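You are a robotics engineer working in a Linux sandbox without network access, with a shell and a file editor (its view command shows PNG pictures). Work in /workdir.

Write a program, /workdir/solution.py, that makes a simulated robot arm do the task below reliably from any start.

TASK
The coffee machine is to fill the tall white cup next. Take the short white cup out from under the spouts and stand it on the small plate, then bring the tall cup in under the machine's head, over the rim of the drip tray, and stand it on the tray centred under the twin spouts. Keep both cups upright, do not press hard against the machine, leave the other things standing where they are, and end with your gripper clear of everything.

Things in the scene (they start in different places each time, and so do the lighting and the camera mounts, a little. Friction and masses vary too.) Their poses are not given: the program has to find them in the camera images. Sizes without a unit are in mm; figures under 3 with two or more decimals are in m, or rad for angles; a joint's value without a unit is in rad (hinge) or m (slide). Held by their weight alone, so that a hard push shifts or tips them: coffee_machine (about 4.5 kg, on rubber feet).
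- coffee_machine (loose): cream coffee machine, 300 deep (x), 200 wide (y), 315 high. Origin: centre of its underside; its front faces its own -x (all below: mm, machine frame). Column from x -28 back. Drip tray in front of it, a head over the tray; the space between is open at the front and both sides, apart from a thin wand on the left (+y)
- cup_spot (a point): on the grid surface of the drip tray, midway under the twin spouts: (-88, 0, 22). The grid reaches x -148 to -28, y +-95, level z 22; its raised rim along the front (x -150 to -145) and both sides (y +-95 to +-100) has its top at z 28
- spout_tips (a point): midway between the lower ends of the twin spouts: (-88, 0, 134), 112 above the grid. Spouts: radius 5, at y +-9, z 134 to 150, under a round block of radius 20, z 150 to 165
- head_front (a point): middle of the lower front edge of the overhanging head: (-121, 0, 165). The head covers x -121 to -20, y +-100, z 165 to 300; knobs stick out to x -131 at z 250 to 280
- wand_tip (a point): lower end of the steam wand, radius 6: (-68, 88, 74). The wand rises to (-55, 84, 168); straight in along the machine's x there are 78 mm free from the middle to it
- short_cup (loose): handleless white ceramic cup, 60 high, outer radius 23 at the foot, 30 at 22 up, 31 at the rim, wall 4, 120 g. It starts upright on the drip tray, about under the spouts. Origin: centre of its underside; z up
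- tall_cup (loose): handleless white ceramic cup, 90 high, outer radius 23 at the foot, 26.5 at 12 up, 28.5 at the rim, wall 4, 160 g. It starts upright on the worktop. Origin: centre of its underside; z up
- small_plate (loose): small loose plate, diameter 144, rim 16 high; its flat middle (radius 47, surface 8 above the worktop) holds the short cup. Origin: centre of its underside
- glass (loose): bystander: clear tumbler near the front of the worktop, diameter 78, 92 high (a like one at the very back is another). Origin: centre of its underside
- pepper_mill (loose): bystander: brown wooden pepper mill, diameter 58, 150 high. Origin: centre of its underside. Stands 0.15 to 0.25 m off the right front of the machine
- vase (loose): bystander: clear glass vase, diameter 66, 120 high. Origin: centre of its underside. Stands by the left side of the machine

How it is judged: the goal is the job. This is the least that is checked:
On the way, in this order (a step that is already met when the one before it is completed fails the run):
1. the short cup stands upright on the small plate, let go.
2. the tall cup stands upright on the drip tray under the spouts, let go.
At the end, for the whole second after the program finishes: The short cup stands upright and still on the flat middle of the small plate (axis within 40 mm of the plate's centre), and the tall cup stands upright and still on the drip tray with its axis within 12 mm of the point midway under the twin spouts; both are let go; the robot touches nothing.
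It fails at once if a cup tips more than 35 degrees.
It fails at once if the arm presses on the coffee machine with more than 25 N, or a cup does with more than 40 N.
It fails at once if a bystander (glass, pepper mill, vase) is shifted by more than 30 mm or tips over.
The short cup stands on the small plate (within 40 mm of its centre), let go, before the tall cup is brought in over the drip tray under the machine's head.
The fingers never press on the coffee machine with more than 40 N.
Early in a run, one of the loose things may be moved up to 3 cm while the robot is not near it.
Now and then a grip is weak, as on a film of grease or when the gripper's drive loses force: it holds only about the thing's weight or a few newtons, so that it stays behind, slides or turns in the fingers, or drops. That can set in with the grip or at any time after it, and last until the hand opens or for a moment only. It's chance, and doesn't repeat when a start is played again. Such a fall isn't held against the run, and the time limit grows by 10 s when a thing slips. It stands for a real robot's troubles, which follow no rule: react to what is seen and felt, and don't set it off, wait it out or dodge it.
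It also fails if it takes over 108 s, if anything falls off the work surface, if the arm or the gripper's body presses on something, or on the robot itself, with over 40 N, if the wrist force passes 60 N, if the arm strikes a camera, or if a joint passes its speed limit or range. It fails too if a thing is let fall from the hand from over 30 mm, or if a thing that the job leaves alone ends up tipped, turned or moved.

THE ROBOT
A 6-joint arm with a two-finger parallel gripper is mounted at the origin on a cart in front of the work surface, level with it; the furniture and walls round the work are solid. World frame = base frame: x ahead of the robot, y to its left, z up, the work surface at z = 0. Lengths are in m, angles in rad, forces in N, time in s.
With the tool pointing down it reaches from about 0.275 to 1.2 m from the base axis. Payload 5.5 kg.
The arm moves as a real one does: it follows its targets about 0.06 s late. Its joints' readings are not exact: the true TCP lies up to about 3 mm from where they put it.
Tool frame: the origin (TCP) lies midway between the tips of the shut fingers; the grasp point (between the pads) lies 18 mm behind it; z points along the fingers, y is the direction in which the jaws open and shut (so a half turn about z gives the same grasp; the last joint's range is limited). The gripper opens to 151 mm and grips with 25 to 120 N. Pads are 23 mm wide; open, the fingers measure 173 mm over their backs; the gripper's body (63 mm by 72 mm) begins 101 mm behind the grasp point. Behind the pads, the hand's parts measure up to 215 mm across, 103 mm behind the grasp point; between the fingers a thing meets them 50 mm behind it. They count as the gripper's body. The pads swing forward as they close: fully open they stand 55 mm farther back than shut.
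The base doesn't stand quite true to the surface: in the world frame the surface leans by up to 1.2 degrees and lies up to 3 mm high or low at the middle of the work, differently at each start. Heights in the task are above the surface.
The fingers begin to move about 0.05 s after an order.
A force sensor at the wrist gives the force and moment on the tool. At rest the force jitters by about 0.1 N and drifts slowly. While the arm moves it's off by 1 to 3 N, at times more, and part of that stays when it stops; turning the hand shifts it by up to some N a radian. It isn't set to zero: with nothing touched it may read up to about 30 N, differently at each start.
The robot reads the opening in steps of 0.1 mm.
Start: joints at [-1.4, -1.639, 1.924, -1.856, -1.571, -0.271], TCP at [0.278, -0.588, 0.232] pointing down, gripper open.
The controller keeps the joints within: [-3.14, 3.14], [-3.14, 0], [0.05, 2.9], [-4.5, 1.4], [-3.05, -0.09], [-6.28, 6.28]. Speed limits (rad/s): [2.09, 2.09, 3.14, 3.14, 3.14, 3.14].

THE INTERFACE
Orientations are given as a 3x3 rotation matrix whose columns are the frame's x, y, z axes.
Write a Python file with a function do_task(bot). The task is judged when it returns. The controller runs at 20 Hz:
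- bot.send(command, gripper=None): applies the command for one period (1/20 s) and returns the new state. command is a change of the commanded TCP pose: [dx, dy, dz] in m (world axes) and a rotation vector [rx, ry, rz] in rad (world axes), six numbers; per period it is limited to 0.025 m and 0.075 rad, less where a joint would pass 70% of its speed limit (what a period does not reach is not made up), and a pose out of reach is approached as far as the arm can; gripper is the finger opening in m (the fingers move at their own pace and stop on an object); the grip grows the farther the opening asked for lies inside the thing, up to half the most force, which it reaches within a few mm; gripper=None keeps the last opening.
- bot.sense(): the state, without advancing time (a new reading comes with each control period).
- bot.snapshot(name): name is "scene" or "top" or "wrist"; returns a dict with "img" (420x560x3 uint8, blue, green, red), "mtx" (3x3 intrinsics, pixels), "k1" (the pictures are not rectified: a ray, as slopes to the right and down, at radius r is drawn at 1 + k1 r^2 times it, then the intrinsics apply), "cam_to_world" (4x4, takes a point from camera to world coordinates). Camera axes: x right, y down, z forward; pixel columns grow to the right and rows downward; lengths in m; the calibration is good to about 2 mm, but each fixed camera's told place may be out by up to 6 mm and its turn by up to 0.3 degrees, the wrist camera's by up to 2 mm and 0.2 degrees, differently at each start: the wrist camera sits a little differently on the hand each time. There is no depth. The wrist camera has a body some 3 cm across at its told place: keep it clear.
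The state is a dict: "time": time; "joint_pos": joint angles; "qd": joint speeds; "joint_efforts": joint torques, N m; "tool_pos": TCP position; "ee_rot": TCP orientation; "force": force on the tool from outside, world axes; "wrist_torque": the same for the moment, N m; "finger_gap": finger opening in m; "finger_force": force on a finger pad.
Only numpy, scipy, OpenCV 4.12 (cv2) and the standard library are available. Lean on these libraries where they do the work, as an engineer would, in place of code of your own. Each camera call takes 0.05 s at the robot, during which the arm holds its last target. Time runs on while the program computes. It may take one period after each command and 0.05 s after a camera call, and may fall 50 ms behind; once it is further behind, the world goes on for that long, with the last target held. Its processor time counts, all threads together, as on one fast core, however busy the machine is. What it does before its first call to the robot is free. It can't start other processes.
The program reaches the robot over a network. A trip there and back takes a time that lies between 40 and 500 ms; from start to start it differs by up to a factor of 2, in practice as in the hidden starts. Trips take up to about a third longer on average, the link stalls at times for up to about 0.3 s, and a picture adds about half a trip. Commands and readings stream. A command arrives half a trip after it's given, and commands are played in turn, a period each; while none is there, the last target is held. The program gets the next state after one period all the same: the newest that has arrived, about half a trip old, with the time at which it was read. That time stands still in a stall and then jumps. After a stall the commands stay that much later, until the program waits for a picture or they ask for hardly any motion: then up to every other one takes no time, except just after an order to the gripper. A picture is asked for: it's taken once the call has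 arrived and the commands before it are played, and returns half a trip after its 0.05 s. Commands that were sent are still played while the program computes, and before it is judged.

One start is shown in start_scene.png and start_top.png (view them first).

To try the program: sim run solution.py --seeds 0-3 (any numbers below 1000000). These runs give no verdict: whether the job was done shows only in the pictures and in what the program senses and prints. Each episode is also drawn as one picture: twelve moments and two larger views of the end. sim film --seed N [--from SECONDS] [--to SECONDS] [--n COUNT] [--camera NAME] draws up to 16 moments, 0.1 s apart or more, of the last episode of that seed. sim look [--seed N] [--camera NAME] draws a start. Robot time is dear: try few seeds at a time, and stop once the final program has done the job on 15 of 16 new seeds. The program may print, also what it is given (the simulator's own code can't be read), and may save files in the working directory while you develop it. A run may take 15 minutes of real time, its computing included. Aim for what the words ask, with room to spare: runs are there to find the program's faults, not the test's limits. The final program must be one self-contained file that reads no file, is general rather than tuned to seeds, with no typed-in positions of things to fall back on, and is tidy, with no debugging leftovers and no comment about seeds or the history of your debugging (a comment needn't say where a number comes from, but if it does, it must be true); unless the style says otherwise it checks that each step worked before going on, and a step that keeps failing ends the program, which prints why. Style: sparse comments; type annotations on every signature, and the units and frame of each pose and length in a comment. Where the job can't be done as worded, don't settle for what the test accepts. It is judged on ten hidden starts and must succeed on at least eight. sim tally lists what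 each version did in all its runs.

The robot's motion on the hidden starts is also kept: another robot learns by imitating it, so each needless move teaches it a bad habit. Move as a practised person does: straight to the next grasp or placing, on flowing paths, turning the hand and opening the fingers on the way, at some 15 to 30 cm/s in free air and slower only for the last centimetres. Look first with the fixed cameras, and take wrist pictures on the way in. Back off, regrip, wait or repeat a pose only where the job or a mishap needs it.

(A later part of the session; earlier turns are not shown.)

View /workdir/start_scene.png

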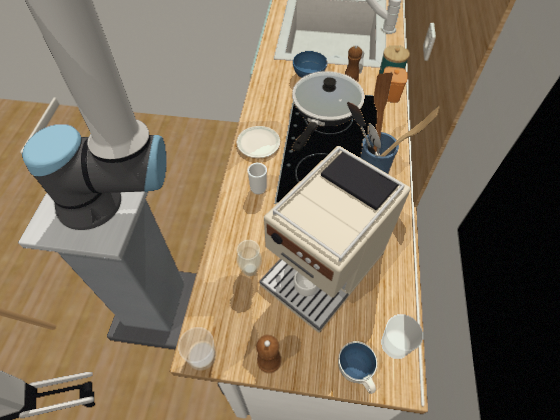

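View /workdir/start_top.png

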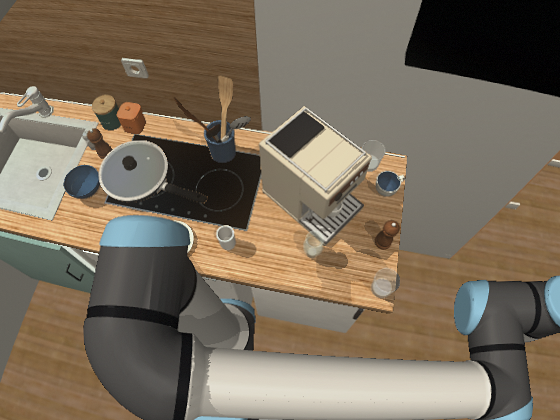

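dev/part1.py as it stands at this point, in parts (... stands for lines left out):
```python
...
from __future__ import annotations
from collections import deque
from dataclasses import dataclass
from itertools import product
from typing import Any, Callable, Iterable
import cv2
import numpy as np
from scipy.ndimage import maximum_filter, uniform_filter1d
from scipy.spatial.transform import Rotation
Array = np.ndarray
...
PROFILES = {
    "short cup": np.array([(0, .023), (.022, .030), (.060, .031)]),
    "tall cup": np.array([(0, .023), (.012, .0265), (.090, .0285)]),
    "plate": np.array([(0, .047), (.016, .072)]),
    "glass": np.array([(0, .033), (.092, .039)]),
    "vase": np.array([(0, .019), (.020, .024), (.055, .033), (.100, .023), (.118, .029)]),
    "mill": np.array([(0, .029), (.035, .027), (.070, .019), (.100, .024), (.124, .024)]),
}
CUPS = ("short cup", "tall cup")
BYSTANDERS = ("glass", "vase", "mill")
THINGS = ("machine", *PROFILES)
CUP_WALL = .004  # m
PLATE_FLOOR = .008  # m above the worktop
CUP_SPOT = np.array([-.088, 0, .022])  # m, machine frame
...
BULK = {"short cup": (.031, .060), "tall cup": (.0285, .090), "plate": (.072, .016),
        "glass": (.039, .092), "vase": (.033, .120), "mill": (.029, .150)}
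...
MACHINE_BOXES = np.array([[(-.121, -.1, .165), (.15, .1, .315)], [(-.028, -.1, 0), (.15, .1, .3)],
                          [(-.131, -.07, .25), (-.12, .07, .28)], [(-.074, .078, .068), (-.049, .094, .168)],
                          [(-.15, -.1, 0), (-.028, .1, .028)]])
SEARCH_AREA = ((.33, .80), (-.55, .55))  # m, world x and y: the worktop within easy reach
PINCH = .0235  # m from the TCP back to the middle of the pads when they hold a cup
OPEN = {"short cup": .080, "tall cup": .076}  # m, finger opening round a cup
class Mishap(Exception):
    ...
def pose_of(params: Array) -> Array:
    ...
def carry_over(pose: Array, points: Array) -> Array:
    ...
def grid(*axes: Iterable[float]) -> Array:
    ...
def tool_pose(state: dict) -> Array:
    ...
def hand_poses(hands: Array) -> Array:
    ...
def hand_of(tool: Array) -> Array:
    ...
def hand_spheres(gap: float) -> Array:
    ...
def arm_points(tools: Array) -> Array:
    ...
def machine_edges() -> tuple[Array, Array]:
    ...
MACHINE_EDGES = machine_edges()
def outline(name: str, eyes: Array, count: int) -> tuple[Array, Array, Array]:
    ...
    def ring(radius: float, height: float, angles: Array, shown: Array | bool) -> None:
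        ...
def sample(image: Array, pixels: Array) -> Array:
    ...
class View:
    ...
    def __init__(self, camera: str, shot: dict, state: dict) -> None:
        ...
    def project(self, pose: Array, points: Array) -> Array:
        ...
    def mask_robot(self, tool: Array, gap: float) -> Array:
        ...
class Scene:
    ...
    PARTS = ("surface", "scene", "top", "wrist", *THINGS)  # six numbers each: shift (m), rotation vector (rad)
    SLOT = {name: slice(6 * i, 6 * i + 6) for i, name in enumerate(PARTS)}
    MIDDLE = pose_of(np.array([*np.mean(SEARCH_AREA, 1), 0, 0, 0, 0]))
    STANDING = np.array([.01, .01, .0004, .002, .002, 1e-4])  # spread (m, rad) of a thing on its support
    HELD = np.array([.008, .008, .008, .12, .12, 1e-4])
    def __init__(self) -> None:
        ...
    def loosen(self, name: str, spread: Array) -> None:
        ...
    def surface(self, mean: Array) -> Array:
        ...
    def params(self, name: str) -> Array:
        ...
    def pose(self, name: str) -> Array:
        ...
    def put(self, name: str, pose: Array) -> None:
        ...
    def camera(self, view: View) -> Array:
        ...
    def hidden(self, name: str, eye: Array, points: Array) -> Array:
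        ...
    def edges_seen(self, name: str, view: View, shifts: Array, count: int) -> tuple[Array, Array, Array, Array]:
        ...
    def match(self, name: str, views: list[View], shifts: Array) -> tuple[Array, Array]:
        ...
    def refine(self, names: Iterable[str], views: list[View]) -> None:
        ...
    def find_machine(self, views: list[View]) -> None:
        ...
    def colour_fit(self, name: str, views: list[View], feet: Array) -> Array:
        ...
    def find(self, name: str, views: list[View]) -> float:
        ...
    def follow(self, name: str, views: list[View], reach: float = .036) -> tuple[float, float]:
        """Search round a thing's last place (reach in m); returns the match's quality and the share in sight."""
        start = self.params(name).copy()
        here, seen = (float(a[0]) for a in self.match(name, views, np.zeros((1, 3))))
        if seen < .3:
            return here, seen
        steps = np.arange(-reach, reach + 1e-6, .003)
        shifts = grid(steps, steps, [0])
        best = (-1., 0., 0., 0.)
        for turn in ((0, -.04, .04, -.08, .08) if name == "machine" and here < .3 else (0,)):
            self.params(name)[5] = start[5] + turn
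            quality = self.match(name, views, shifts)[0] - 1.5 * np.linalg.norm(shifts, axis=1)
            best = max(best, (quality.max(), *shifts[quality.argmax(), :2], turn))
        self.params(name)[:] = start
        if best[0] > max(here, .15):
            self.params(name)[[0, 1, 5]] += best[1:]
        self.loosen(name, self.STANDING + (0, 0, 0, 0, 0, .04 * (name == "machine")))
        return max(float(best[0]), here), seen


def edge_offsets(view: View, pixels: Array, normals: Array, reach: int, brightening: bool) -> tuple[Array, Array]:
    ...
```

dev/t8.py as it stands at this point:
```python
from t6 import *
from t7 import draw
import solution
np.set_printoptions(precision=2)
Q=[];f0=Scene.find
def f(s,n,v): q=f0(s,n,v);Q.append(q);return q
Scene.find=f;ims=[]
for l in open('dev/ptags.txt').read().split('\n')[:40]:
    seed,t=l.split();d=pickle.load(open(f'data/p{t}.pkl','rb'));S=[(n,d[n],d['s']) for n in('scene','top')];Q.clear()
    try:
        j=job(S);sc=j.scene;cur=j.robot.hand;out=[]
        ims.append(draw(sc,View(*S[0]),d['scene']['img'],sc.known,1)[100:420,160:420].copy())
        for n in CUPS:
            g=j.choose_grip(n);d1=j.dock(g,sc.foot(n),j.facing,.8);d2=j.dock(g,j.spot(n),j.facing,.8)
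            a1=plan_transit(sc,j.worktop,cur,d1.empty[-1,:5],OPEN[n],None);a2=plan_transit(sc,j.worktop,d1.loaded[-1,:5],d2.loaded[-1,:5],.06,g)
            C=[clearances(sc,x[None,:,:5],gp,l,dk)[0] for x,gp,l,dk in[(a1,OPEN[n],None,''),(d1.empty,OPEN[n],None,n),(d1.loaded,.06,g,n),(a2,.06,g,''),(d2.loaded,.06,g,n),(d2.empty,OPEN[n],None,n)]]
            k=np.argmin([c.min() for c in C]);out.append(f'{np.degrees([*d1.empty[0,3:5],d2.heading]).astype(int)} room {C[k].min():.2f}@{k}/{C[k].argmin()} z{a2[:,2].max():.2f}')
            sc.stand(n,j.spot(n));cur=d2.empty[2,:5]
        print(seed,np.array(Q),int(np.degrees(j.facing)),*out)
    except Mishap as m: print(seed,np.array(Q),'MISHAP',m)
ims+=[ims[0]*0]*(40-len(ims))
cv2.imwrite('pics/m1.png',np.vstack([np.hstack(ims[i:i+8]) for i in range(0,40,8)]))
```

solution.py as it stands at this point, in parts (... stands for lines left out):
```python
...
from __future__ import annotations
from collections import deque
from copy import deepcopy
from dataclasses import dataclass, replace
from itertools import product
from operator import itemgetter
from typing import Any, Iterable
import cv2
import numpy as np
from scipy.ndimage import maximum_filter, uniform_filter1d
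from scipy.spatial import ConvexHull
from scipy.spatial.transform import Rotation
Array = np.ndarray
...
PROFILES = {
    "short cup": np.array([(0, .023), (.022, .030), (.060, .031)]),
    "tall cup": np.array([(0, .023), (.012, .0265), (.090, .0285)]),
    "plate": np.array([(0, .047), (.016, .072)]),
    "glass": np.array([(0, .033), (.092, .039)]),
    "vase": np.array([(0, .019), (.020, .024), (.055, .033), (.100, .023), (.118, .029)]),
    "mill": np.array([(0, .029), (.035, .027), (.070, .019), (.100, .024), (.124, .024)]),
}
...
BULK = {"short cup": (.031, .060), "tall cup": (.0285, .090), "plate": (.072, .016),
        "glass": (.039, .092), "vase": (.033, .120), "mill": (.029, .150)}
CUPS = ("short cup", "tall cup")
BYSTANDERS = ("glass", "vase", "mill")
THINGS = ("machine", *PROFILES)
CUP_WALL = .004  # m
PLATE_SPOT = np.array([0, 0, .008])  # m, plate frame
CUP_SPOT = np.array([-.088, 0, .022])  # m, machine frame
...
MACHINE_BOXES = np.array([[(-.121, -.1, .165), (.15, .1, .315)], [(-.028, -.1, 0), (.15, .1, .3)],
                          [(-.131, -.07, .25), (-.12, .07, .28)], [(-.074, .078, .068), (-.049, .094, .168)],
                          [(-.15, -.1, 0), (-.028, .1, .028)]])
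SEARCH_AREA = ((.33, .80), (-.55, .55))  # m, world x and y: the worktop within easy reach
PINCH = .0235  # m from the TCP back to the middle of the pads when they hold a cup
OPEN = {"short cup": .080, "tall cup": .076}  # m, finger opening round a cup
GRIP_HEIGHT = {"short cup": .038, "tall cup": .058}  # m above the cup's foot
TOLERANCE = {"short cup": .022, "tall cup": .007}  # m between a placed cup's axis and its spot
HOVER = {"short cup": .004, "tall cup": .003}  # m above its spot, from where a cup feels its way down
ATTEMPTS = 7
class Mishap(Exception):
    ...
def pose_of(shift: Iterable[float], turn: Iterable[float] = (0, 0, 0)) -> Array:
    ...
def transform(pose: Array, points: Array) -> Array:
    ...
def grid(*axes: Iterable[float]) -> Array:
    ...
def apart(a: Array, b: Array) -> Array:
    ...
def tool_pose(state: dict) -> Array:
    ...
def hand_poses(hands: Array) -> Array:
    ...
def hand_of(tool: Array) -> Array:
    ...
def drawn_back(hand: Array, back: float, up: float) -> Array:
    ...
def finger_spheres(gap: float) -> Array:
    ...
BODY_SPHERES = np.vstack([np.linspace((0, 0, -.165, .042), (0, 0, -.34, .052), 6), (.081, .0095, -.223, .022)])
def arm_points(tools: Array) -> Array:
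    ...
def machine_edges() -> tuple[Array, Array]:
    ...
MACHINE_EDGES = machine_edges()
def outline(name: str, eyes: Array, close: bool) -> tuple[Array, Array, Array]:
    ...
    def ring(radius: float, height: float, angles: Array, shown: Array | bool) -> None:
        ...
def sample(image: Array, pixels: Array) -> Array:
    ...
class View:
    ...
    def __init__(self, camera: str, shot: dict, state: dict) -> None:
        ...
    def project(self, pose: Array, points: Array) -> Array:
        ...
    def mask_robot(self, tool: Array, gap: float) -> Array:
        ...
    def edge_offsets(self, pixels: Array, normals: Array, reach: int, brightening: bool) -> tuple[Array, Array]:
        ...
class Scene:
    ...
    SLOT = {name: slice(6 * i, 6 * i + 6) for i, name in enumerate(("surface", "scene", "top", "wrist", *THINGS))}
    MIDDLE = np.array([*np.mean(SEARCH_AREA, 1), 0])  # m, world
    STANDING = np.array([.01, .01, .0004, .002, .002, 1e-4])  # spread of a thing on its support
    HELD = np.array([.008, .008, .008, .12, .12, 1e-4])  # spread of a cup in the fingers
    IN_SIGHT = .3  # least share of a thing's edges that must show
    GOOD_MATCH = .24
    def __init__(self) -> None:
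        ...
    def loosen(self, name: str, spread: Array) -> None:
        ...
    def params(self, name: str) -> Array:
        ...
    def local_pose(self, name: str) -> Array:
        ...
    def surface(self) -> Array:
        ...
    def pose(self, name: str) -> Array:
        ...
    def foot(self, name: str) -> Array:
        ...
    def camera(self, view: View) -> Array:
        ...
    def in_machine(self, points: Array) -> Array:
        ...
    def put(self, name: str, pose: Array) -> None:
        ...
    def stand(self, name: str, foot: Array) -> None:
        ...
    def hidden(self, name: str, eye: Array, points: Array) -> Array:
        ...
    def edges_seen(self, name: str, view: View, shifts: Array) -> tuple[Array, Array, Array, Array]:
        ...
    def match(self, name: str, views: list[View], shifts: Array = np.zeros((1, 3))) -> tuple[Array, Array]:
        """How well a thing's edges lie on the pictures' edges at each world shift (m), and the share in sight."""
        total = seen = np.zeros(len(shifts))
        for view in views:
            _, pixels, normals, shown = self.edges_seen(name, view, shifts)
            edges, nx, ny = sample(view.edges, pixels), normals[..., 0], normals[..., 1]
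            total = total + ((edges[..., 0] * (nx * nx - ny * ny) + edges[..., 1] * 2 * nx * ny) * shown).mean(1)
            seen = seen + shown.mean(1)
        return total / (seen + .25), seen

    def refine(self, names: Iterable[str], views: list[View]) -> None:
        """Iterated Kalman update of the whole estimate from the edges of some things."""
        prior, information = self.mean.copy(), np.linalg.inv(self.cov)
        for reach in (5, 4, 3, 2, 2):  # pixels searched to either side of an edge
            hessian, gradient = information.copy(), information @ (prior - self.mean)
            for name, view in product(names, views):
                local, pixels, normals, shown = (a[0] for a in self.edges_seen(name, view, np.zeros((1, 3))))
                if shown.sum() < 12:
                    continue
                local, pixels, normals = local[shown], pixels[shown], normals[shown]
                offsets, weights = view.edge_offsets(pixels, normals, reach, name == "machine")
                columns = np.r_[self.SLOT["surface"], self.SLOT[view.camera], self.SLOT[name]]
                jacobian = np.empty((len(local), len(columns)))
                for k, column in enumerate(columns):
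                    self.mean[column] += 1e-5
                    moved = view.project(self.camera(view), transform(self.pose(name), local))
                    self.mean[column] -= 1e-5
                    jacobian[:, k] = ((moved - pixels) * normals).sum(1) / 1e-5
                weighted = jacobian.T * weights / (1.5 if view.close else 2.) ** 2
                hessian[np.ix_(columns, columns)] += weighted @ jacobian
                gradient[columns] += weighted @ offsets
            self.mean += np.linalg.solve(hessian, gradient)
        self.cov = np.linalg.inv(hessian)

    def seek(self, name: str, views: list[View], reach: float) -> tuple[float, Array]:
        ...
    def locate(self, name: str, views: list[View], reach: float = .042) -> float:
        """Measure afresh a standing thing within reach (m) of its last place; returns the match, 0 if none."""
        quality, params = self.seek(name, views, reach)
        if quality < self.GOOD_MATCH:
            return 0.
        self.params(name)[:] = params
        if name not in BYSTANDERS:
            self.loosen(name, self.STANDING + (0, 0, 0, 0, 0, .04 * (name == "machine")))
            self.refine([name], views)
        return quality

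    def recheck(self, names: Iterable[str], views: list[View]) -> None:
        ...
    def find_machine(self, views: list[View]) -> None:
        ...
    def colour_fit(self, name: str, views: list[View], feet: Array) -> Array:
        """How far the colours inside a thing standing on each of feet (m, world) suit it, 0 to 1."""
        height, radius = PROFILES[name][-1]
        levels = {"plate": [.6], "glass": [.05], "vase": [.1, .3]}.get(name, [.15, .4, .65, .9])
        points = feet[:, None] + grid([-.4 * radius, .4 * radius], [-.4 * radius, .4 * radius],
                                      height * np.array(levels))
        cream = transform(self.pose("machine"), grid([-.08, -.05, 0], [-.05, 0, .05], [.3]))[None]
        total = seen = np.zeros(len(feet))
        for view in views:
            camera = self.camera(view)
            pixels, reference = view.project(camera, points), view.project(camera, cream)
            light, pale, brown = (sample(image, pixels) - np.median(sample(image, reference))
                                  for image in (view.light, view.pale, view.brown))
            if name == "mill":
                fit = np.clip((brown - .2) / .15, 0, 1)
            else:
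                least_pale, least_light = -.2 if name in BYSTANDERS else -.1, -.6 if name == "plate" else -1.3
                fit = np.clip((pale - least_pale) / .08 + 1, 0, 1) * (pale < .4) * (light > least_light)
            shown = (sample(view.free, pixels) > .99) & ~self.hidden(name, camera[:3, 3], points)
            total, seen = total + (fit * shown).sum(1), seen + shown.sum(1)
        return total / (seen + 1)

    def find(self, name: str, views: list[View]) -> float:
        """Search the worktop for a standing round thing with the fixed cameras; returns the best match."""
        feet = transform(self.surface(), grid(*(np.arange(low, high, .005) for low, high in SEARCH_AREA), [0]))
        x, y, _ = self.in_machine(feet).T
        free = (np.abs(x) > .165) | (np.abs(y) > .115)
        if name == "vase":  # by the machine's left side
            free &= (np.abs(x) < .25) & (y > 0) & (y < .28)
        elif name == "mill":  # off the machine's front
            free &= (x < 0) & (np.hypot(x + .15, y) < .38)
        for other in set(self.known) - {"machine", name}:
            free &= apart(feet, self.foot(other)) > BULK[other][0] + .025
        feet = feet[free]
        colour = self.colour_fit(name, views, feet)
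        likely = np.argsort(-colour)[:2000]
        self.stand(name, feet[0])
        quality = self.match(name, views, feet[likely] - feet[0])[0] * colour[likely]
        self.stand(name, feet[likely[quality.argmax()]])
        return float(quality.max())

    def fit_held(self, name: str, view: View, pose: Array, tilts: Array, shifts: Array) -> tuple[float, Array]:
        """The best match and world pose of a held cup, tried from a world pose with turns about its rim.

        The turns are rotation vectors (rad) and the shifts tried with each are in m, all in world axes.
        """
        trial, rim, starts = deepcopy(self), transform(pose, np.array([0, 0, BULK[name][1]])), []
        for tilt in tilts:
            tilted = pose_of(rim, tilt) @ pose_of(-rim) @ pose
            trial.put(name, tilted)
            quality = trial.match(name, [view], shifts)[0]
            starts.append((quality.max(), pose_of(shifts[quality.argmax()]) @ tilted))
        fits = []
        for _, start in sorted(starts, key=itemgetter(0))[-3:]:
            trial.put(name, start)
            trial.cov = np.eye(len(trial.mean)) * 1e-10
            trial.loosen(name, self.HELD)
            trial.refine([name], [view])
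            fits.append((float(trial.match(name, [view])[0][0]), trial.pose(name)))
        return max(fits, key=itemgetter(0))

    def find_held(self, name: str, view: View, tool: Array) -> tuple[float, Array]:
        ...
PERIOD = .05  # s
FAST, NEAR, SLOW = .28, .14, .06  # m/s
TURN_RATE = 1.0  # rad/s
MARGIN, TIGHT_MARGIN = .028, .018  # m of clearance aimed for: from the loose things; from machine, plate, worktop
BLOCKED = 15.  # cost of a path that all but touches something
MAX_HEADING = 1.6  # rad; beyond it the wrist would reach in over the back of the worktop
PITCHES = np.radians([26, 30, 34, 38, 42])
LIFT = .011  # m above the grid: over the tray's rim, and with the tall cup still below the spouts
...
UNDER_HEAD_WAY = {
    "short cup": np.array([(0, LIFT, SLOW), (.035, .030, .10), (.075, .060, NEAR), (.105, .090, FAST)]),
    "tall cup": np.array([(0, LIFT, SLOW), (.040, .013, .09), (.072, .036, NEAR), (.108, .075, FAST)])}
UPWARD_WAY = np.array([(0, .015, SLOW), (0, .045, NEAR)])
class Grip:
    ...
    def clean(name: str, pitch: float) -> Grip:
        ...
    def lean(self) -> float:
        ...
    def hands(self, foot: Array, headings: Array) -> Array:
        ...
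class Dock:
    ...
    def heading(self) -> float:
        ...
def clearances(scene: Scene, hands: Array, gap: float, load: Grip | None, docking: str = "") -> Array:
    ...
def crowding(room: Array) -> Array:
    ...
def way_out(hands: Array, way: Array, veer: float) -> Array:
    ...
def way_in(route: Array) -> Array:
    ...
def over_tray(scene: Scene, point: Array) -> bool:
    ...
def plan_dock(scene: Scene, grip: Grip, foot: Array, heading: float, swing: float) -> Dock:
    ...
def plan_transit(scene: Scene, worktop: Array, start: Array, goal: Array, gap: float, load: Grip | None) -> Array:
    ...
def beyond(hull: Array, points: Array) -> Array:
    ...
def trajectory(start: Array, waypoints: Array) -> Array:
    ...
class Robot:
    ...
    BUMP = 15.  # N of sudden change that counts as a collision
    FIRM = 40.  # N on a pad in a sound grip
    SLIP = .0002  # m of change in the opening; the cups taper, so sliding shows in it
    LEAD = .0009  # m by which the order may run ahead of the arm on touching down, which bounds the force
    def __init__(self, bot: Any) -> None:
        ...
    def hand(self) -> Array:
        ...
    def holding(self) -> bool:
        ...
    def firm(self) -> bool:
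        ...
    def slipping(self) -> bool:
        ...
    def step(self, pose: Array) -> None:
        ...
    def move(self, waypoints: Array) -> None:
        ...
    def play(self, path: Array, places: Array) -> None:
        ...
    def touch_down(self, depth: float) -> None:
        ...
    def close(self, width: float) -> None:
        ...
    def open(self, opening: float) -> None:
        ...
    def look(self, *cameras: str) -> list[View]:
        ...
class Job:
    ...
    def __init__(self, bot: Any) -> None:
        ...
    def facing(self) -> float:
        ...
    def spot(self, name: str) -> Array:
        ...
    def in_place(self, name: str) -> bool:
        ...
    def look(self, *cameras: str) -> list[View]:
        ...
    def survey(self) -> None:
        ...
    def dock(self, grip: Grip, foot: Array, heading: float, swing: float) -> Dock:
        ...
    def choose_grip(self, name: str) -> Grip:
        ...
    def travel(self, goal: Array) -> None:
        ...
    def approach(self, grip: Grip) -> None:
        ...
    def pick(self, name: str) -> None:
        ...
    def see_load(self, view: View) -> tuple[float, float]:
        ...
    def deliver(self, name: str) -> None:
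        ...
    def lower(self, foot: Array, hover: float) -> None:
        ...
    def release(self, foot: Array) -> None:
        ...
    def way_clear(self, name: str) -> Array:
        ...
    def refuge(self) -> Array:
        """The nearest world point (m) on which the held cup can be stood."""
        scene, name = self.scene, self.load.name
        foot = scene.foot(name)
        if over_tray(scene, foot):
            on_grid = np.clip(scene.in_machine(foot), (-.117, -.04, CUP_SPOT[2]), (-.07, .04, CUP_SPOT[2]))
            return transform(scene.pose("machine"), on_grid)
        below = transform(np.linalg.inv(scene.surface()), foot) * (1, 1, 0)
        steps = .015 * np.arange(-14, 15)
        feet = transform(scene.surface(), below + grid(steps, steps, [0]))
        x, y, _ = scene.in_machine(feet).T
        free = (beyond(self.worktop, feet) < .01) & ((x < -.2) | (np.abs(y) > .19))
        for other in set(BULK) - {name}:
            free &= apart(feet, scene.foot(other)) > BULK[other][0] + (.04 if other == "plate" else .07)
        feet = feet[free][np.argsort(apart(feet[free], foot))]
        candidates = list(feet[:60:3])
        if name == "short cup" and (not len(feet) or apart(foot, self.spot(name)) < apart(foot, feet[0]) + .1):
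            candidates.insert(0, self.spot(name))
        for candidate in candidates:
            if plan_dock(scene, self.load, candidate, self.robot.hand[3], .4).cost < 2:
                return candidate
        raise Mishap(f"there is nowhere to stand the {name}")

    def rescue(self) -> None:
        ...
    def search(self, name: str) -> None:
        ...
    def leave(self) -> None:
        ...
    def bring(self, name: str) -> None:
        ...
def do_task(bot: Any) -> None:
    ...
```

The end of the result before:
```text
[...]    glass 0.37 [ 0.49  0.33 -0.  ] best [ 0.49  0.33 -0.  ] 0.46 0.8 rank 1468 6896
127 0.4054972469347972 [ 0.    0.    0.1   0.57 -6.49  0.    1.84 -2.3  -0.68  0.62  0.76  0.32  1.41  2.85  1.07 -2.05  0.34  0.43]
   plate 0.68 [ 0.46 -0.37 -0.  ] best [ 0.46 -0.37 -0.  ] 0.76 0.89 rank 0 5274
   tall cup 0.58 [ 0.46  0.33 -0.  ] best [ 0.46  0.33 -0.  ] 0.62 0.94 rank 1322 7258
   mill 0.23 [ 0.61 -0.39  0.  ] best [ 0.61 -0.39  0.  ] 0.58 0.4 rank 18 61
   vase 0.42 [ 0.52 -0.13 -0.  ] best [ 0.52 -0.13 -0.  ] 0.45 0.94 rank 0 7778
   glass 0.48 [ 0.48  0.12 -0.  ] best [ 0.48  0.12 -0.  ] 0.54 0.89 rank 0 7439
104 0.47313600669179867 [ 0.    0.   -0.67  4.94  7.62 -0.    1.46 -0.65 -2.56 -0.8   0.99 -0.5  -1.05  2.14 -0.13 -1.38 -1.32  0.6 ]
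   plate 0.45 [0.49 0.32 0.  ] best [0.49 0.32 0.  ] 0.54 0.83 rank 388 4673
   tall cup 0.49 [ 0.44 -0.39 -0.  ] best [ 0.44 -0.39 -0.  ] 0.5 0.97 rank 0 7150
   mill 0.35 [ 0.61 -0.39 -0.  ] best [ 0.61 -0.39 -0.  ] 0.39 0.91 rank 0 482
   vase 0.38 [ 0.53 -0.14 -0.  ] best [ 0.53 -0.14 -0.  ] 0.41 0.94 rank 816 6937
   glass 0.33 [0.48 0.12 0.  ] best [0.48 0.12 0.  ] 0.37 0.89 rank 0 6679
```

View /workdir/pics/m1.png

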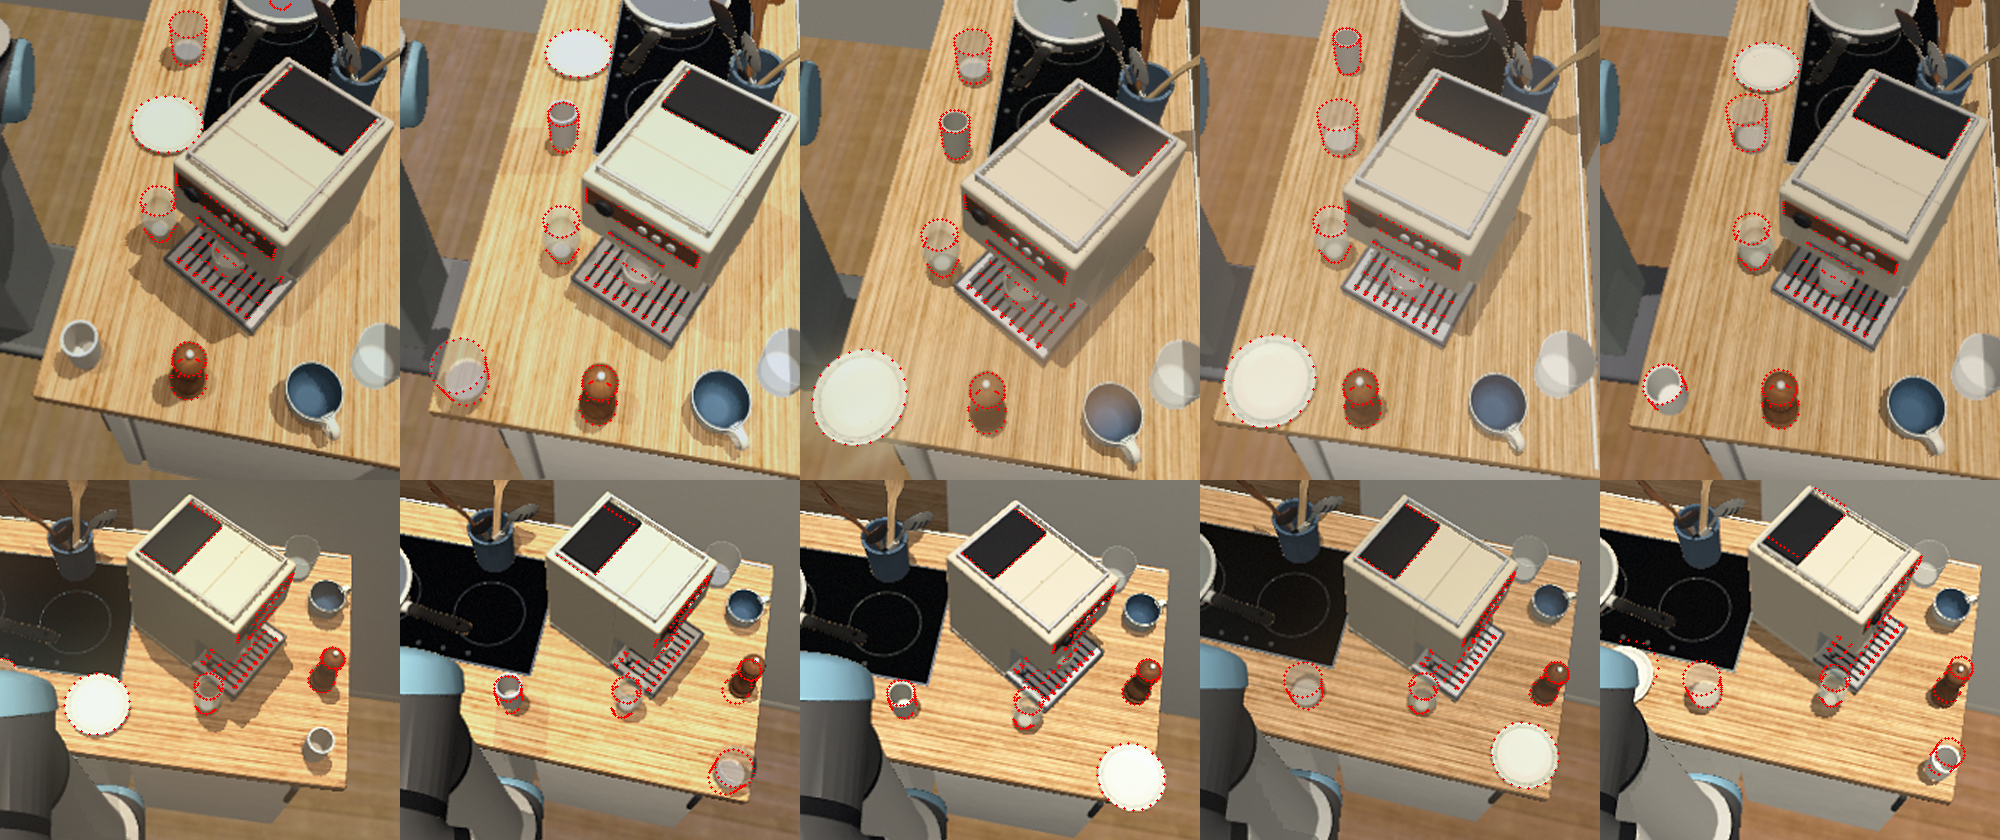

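```bash
cd /workdir; python3 - <<'E'
s=open('solution.py').read()
def rep(a,b):
    global s
    assert s.count(a)==1,a
    s=s.replace(a,b)
rep('''        for reach in (5, 4, 3, 2, 2):  # pixels searched to either side of an edge
''','''        wide = (8, 6) if "machine" in names and not all(view.close for view in views) else ()
        for reach in (*wide, 5, 4, 3, 2, 2):  # pixels searched to either side of an edge
''')
rep('''                if shown.sum() < 12:
''','''                if name == "machine" and reach > (5 if view.close else 3):  # one slot could be taken for the next
                    shown = shown & (local[:, 2] > .1)
                if shown.sum() < 12:
''')
rep("def refine(self, names: Iterable[str], views: list[View])","def refine(self, name: str, views: list[View])")
rep("from the edges of some things.","from the edges of one thing.")
rep('if "machine" in names and','if name == "machine" and')
rep("for name, view in product(names, views):","for view in views:")
rep("self.refine([name], views)","self.refine(name, views)")
rep("trial.refine([name], [view])","trial.refine(name, [view])")
rep('''        feet = transform(self.surface(), grid(*(np.arange(low, high, .005) for low, high in SEARCH_AREA), [0]))
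''','''        xs, ys = (np.arange(low, high, .005) for low, high in SEARCH_AREA)
        feet = transform(self.surface(), grid(xs, ys, [0]))
''')
rep('''        feet = feet[free]
        colour = self.colour_fit(name, views, feet)
        likely = np.argsort(-colour)[:2000]
''','''        colour = np.zeros(len(feet))
        colour[free] = self.colour_fit(name, views, feet[free])
        contrast = colour - .8 * cv2.blur(colour.reshape(len(xs), len(ys)), (25, 25)).ravel()
        likely = np.argsort(-contrast)[:2000]
''')
rep("[0] * colour[likely]","[0] * np.sqrt(colour[likely])")
open('solution.py','w').write(s)
s=open('dev/t8.py').read()
s=s.replace("int(np.degrees(j.facing)),*out)","np.array([sc.match('machine',[View(*x)])[0][0] for x in S]),min(o.split('room ')[1][:4] for o in out))").replace("draw(sc,View(*S[0]),d['scene']['img'],sc.known,1)[100:420,160:420]","draw(sc,View(*S[1]),d['top']['img'],sc.known,1)[90:330,150:430]")
open('dev/t8.py','w').write(s)
E
OMP_NUM_THREADS=1 python3 dev/t8.py; OMP_NUM_THREADS=1 python3 dev/t6.py | grep -v -e held
```

View /workdir/pics/m1.png

```text
100 [0.67 0.59 0.49 0.47 0.45] [0.53 0.4 ] 0.71
101 [0.67 0.61 0.52 0.41 0.44] [0.55 0.43] 0.71
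102 [0.69 0.67 0.44 0.39 0.42] [0.54 0.43] 0.71
103 [0.72 0.61 0.56 0.41 0.46] [0.56 0.43] 0.66
104 [0.64 0.7  0.54 0.48 0.46] [0.55 0.44] 0.62
105 [0.64 0.63 0.58 0.44 0.48] [0.53 0.41] 0.62
106 [0.72 0.69 0.53 0.44 0.45] [0.53 0.42] 0.71
107 [0.7  0.61 0.52 0.4  0.49] [0.56 0.43] 0.71
108 [0.62 0.67 0.51 0.43 0.46] [0.55 0.43] 0.62
109 [0.67 0.66 0.38 0.44 0.41] [0.52 0.38] 0.71
110 [0.68 0.69 0.49 0.46 0.42] [0.55 0.43] 0.71
111 [0.65 0.69 0.45 0.48 0.54] [0.55 0.42] 0.62
112 [0.62 0.69 0.51 0.41 0.48] [0.53 0.41] 0.66
113 [0.66 0.66 0.52 0.41 0.45] [0.56 0.42] 0.62
114 [0.61 0.63 0.58 0.39 0.5 ] [0.56 0.43] 0.66
115 [0.71 0.54 0.54 0.36 0.45] [0.54 0.4 ] 0.71
116 [0.65 0.68 0.46 0.44 0.45] [0.54 0.42] 0.69
117 [0.71 0.59 0.49 0.45 0.51] [0.53 0.41] 0.64
118 [0.68 0.7  0.53 0.41 0.4 ] [0.54 0.4 ] 0.62
119 [0.71 0.62 0.54 0.43 0.46] [0.55 0.44] 0.52
120 [0.71 0.6  0.56 0.41 0.47] [0.55 0.43] 0.64
121 [0.72 0.7  0.49 0.4  0.43] [0.54 0.4 ] 0.44
122 [0.62 0.67 0.46 0.43 0.45] [0.55 0.4 ] 0.64
123 [0.64 0.61 0.49 0.47 0.5 ] [0.52 0.41] 0.71
124 [0.71 0.57 0.55 0.44 0.46] [0.57 0.45] 0.63
125 [0.65 0.59 0.49 0.39 0.48] [0.54 0.42] 0.69
126 [0.69 0.62 0.5  0.45 0.43] [0.56 0.43] 0.43
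127 [0.72 0.6  0.36 0.44 0.51] [0.55 0.42] 0.71
128 [0.64 0.64 0.52 0.45 0.48] [0.51 0.41] 0.57
129 [0.63 0.67 0.52 0.4  0.49] [0.55 0.45] 0.64
130 [0.64 0.69 0.53 0.36 0.47] [0.51 0.4 ] 0.66
131 [0.71 0.63 0.54 0.45 0.48] [0.53 0.41] 0.71
132 [0.61 0.64 0.48 0.43 0.53] [0.55 0.41] 0.69
133 [0.62 0.66 0.54 0.4  0.52] [0.55 0.41] 0.66
134 [0.7  0.66 0.52 0.4  0.39] [0.56 0.43] 0.70
135 [0.71 0.6  0.42 0.42 0.47] [0.51 0.42] 0.62
136 [0.68 0.61 0.58 0.41 0.47] [0.55 0.41] 0.64
137 [0.7  0.6  0.56 0.39 0.45] [0.54 0.42] 0.71
138 [0.69 0.72 0.42 0.44 0.43] [0.51 0.38] 0.71
139 [0.72 0.68 0.54 0.43 0.45] [0.53 0.4 ] 0.71
data/r26294617.pkl 0.88 [0.6, 0.49] [-1.6 -1.1 -2.2]
   final wrist [ 0.   0.5 -0.1] later scene [ 0.2  0.5 -0. ] [0.54]
   displaced (array([-0.1, -0. ,  0.1]), 0.08) (array([ 0. , -0.1,  0.2]), 0.29) (array([-0.3,  0.1,  0.1]), 0.14)
data/r26294643.pkl 0.86 [0.57, 0.41] [-3.6  0.  -0.8]
   final wrist [-0.2 -0.  -0.3] later scene [0.  0.3 0. ] [0.53]
   displaced (array([-0.1, -0.1,  0.2]), 0.07) (array([-0.4,  0.1,  0.2]), 0.12) (array([ 0. , -0.2,  0.2]), 0.26)
data/r26494243.pkl 0.83 [0.53, 0.51] [2.7 2.5 0.1]
   final wrist [ 0.9  1.1 -0.3] later scene [-0.4  0.2  0.1] [0.55]
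   displaced (array([ 0.1, -0.1,  0.2]), 0.08) (array([ 0. , -0.1,  0.2]), 0.27) (array([ 0. , -0.1,  0.2]), 0.08)
data/r26494273.pkl 0.85 [0.59, 0.34] [-0.5  3.4 -1.2]
   final wrist [-0.2  0.2 -0.4] later scene [0.2 0.  0.1] [0.53]
   displaced (array([-0.1, -0.1,  0.1]), 0.08) (array([ 0.1, -0.2,  0.1]), 0.18) (array([-0.3, -0.1,  0.1]), 0.08)
data/r26494370.pkl 0.84 [0.56, 0.6] [ 0.6  5.4 -0.6]
   final wrist [-0.1 -0.  -0.3] later scene [-0.1 -0.1  0.1] [0.55]
   displaced (array([-0.2, -0.1,  0.2]), 0.08) (array([-0.3, -0.1,  0.2]), 0.22) (array([-0.3, -0. ,  0.2]), 0.07)
data/r26540336.pkl 0.88 [0.59, 0.43] [-0.2  1.7  0.1]
   final wrist [ 0.  -0.  -0.2] later scene [0.2 0.4 0.1] [0.51]
   displaced (array([-0.1, -0.1,  0.2]), 0.08) (array([-0.4,  0.1,  0.2]), 0.08) (array([-0.1, -0.1,  0.2]), 0.18)
data/r26541126.pkl 0.88 [0.54, 0.52] [-4.4  3.4 -1.2]
   final wrist [-0.1 -0.4 -0.2] later scene [ 0.2 -0.   0.1] [0.54]
   displaced (array([-0.1, -0.2,  0.2]), 0.07) (array([ 0. , -0.3,  0.2]), 0.08) (array([ 0.1, -0.3,  0.2]), 0.07)
data/r26546054.pkl 0.82 [0.59, 0.56] [-1.8 -1.4 -1.8]
   final wrist [-0.2 -0.1 -0. ] later scene [0.2 0.4 0. ] [0.57]
   displaced (array([-0.1, -0.1,  0.2]), 0.07) (array([-0.3,  0.1,  0.2]), 0.11) (array([-0.2,  0. ,  0.2]), 0.07)
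data/r26569306.pkl 0.9 [0.55, 0.56] [-3.4  1.2 -1.5]
   displaced (array([-0.2, -0.1,  0.2]), 0.07) (array([-0.1, -0.2,  0.2]), 0.15) (array([-0. , -0.2,  0.2]), 0.24)
```

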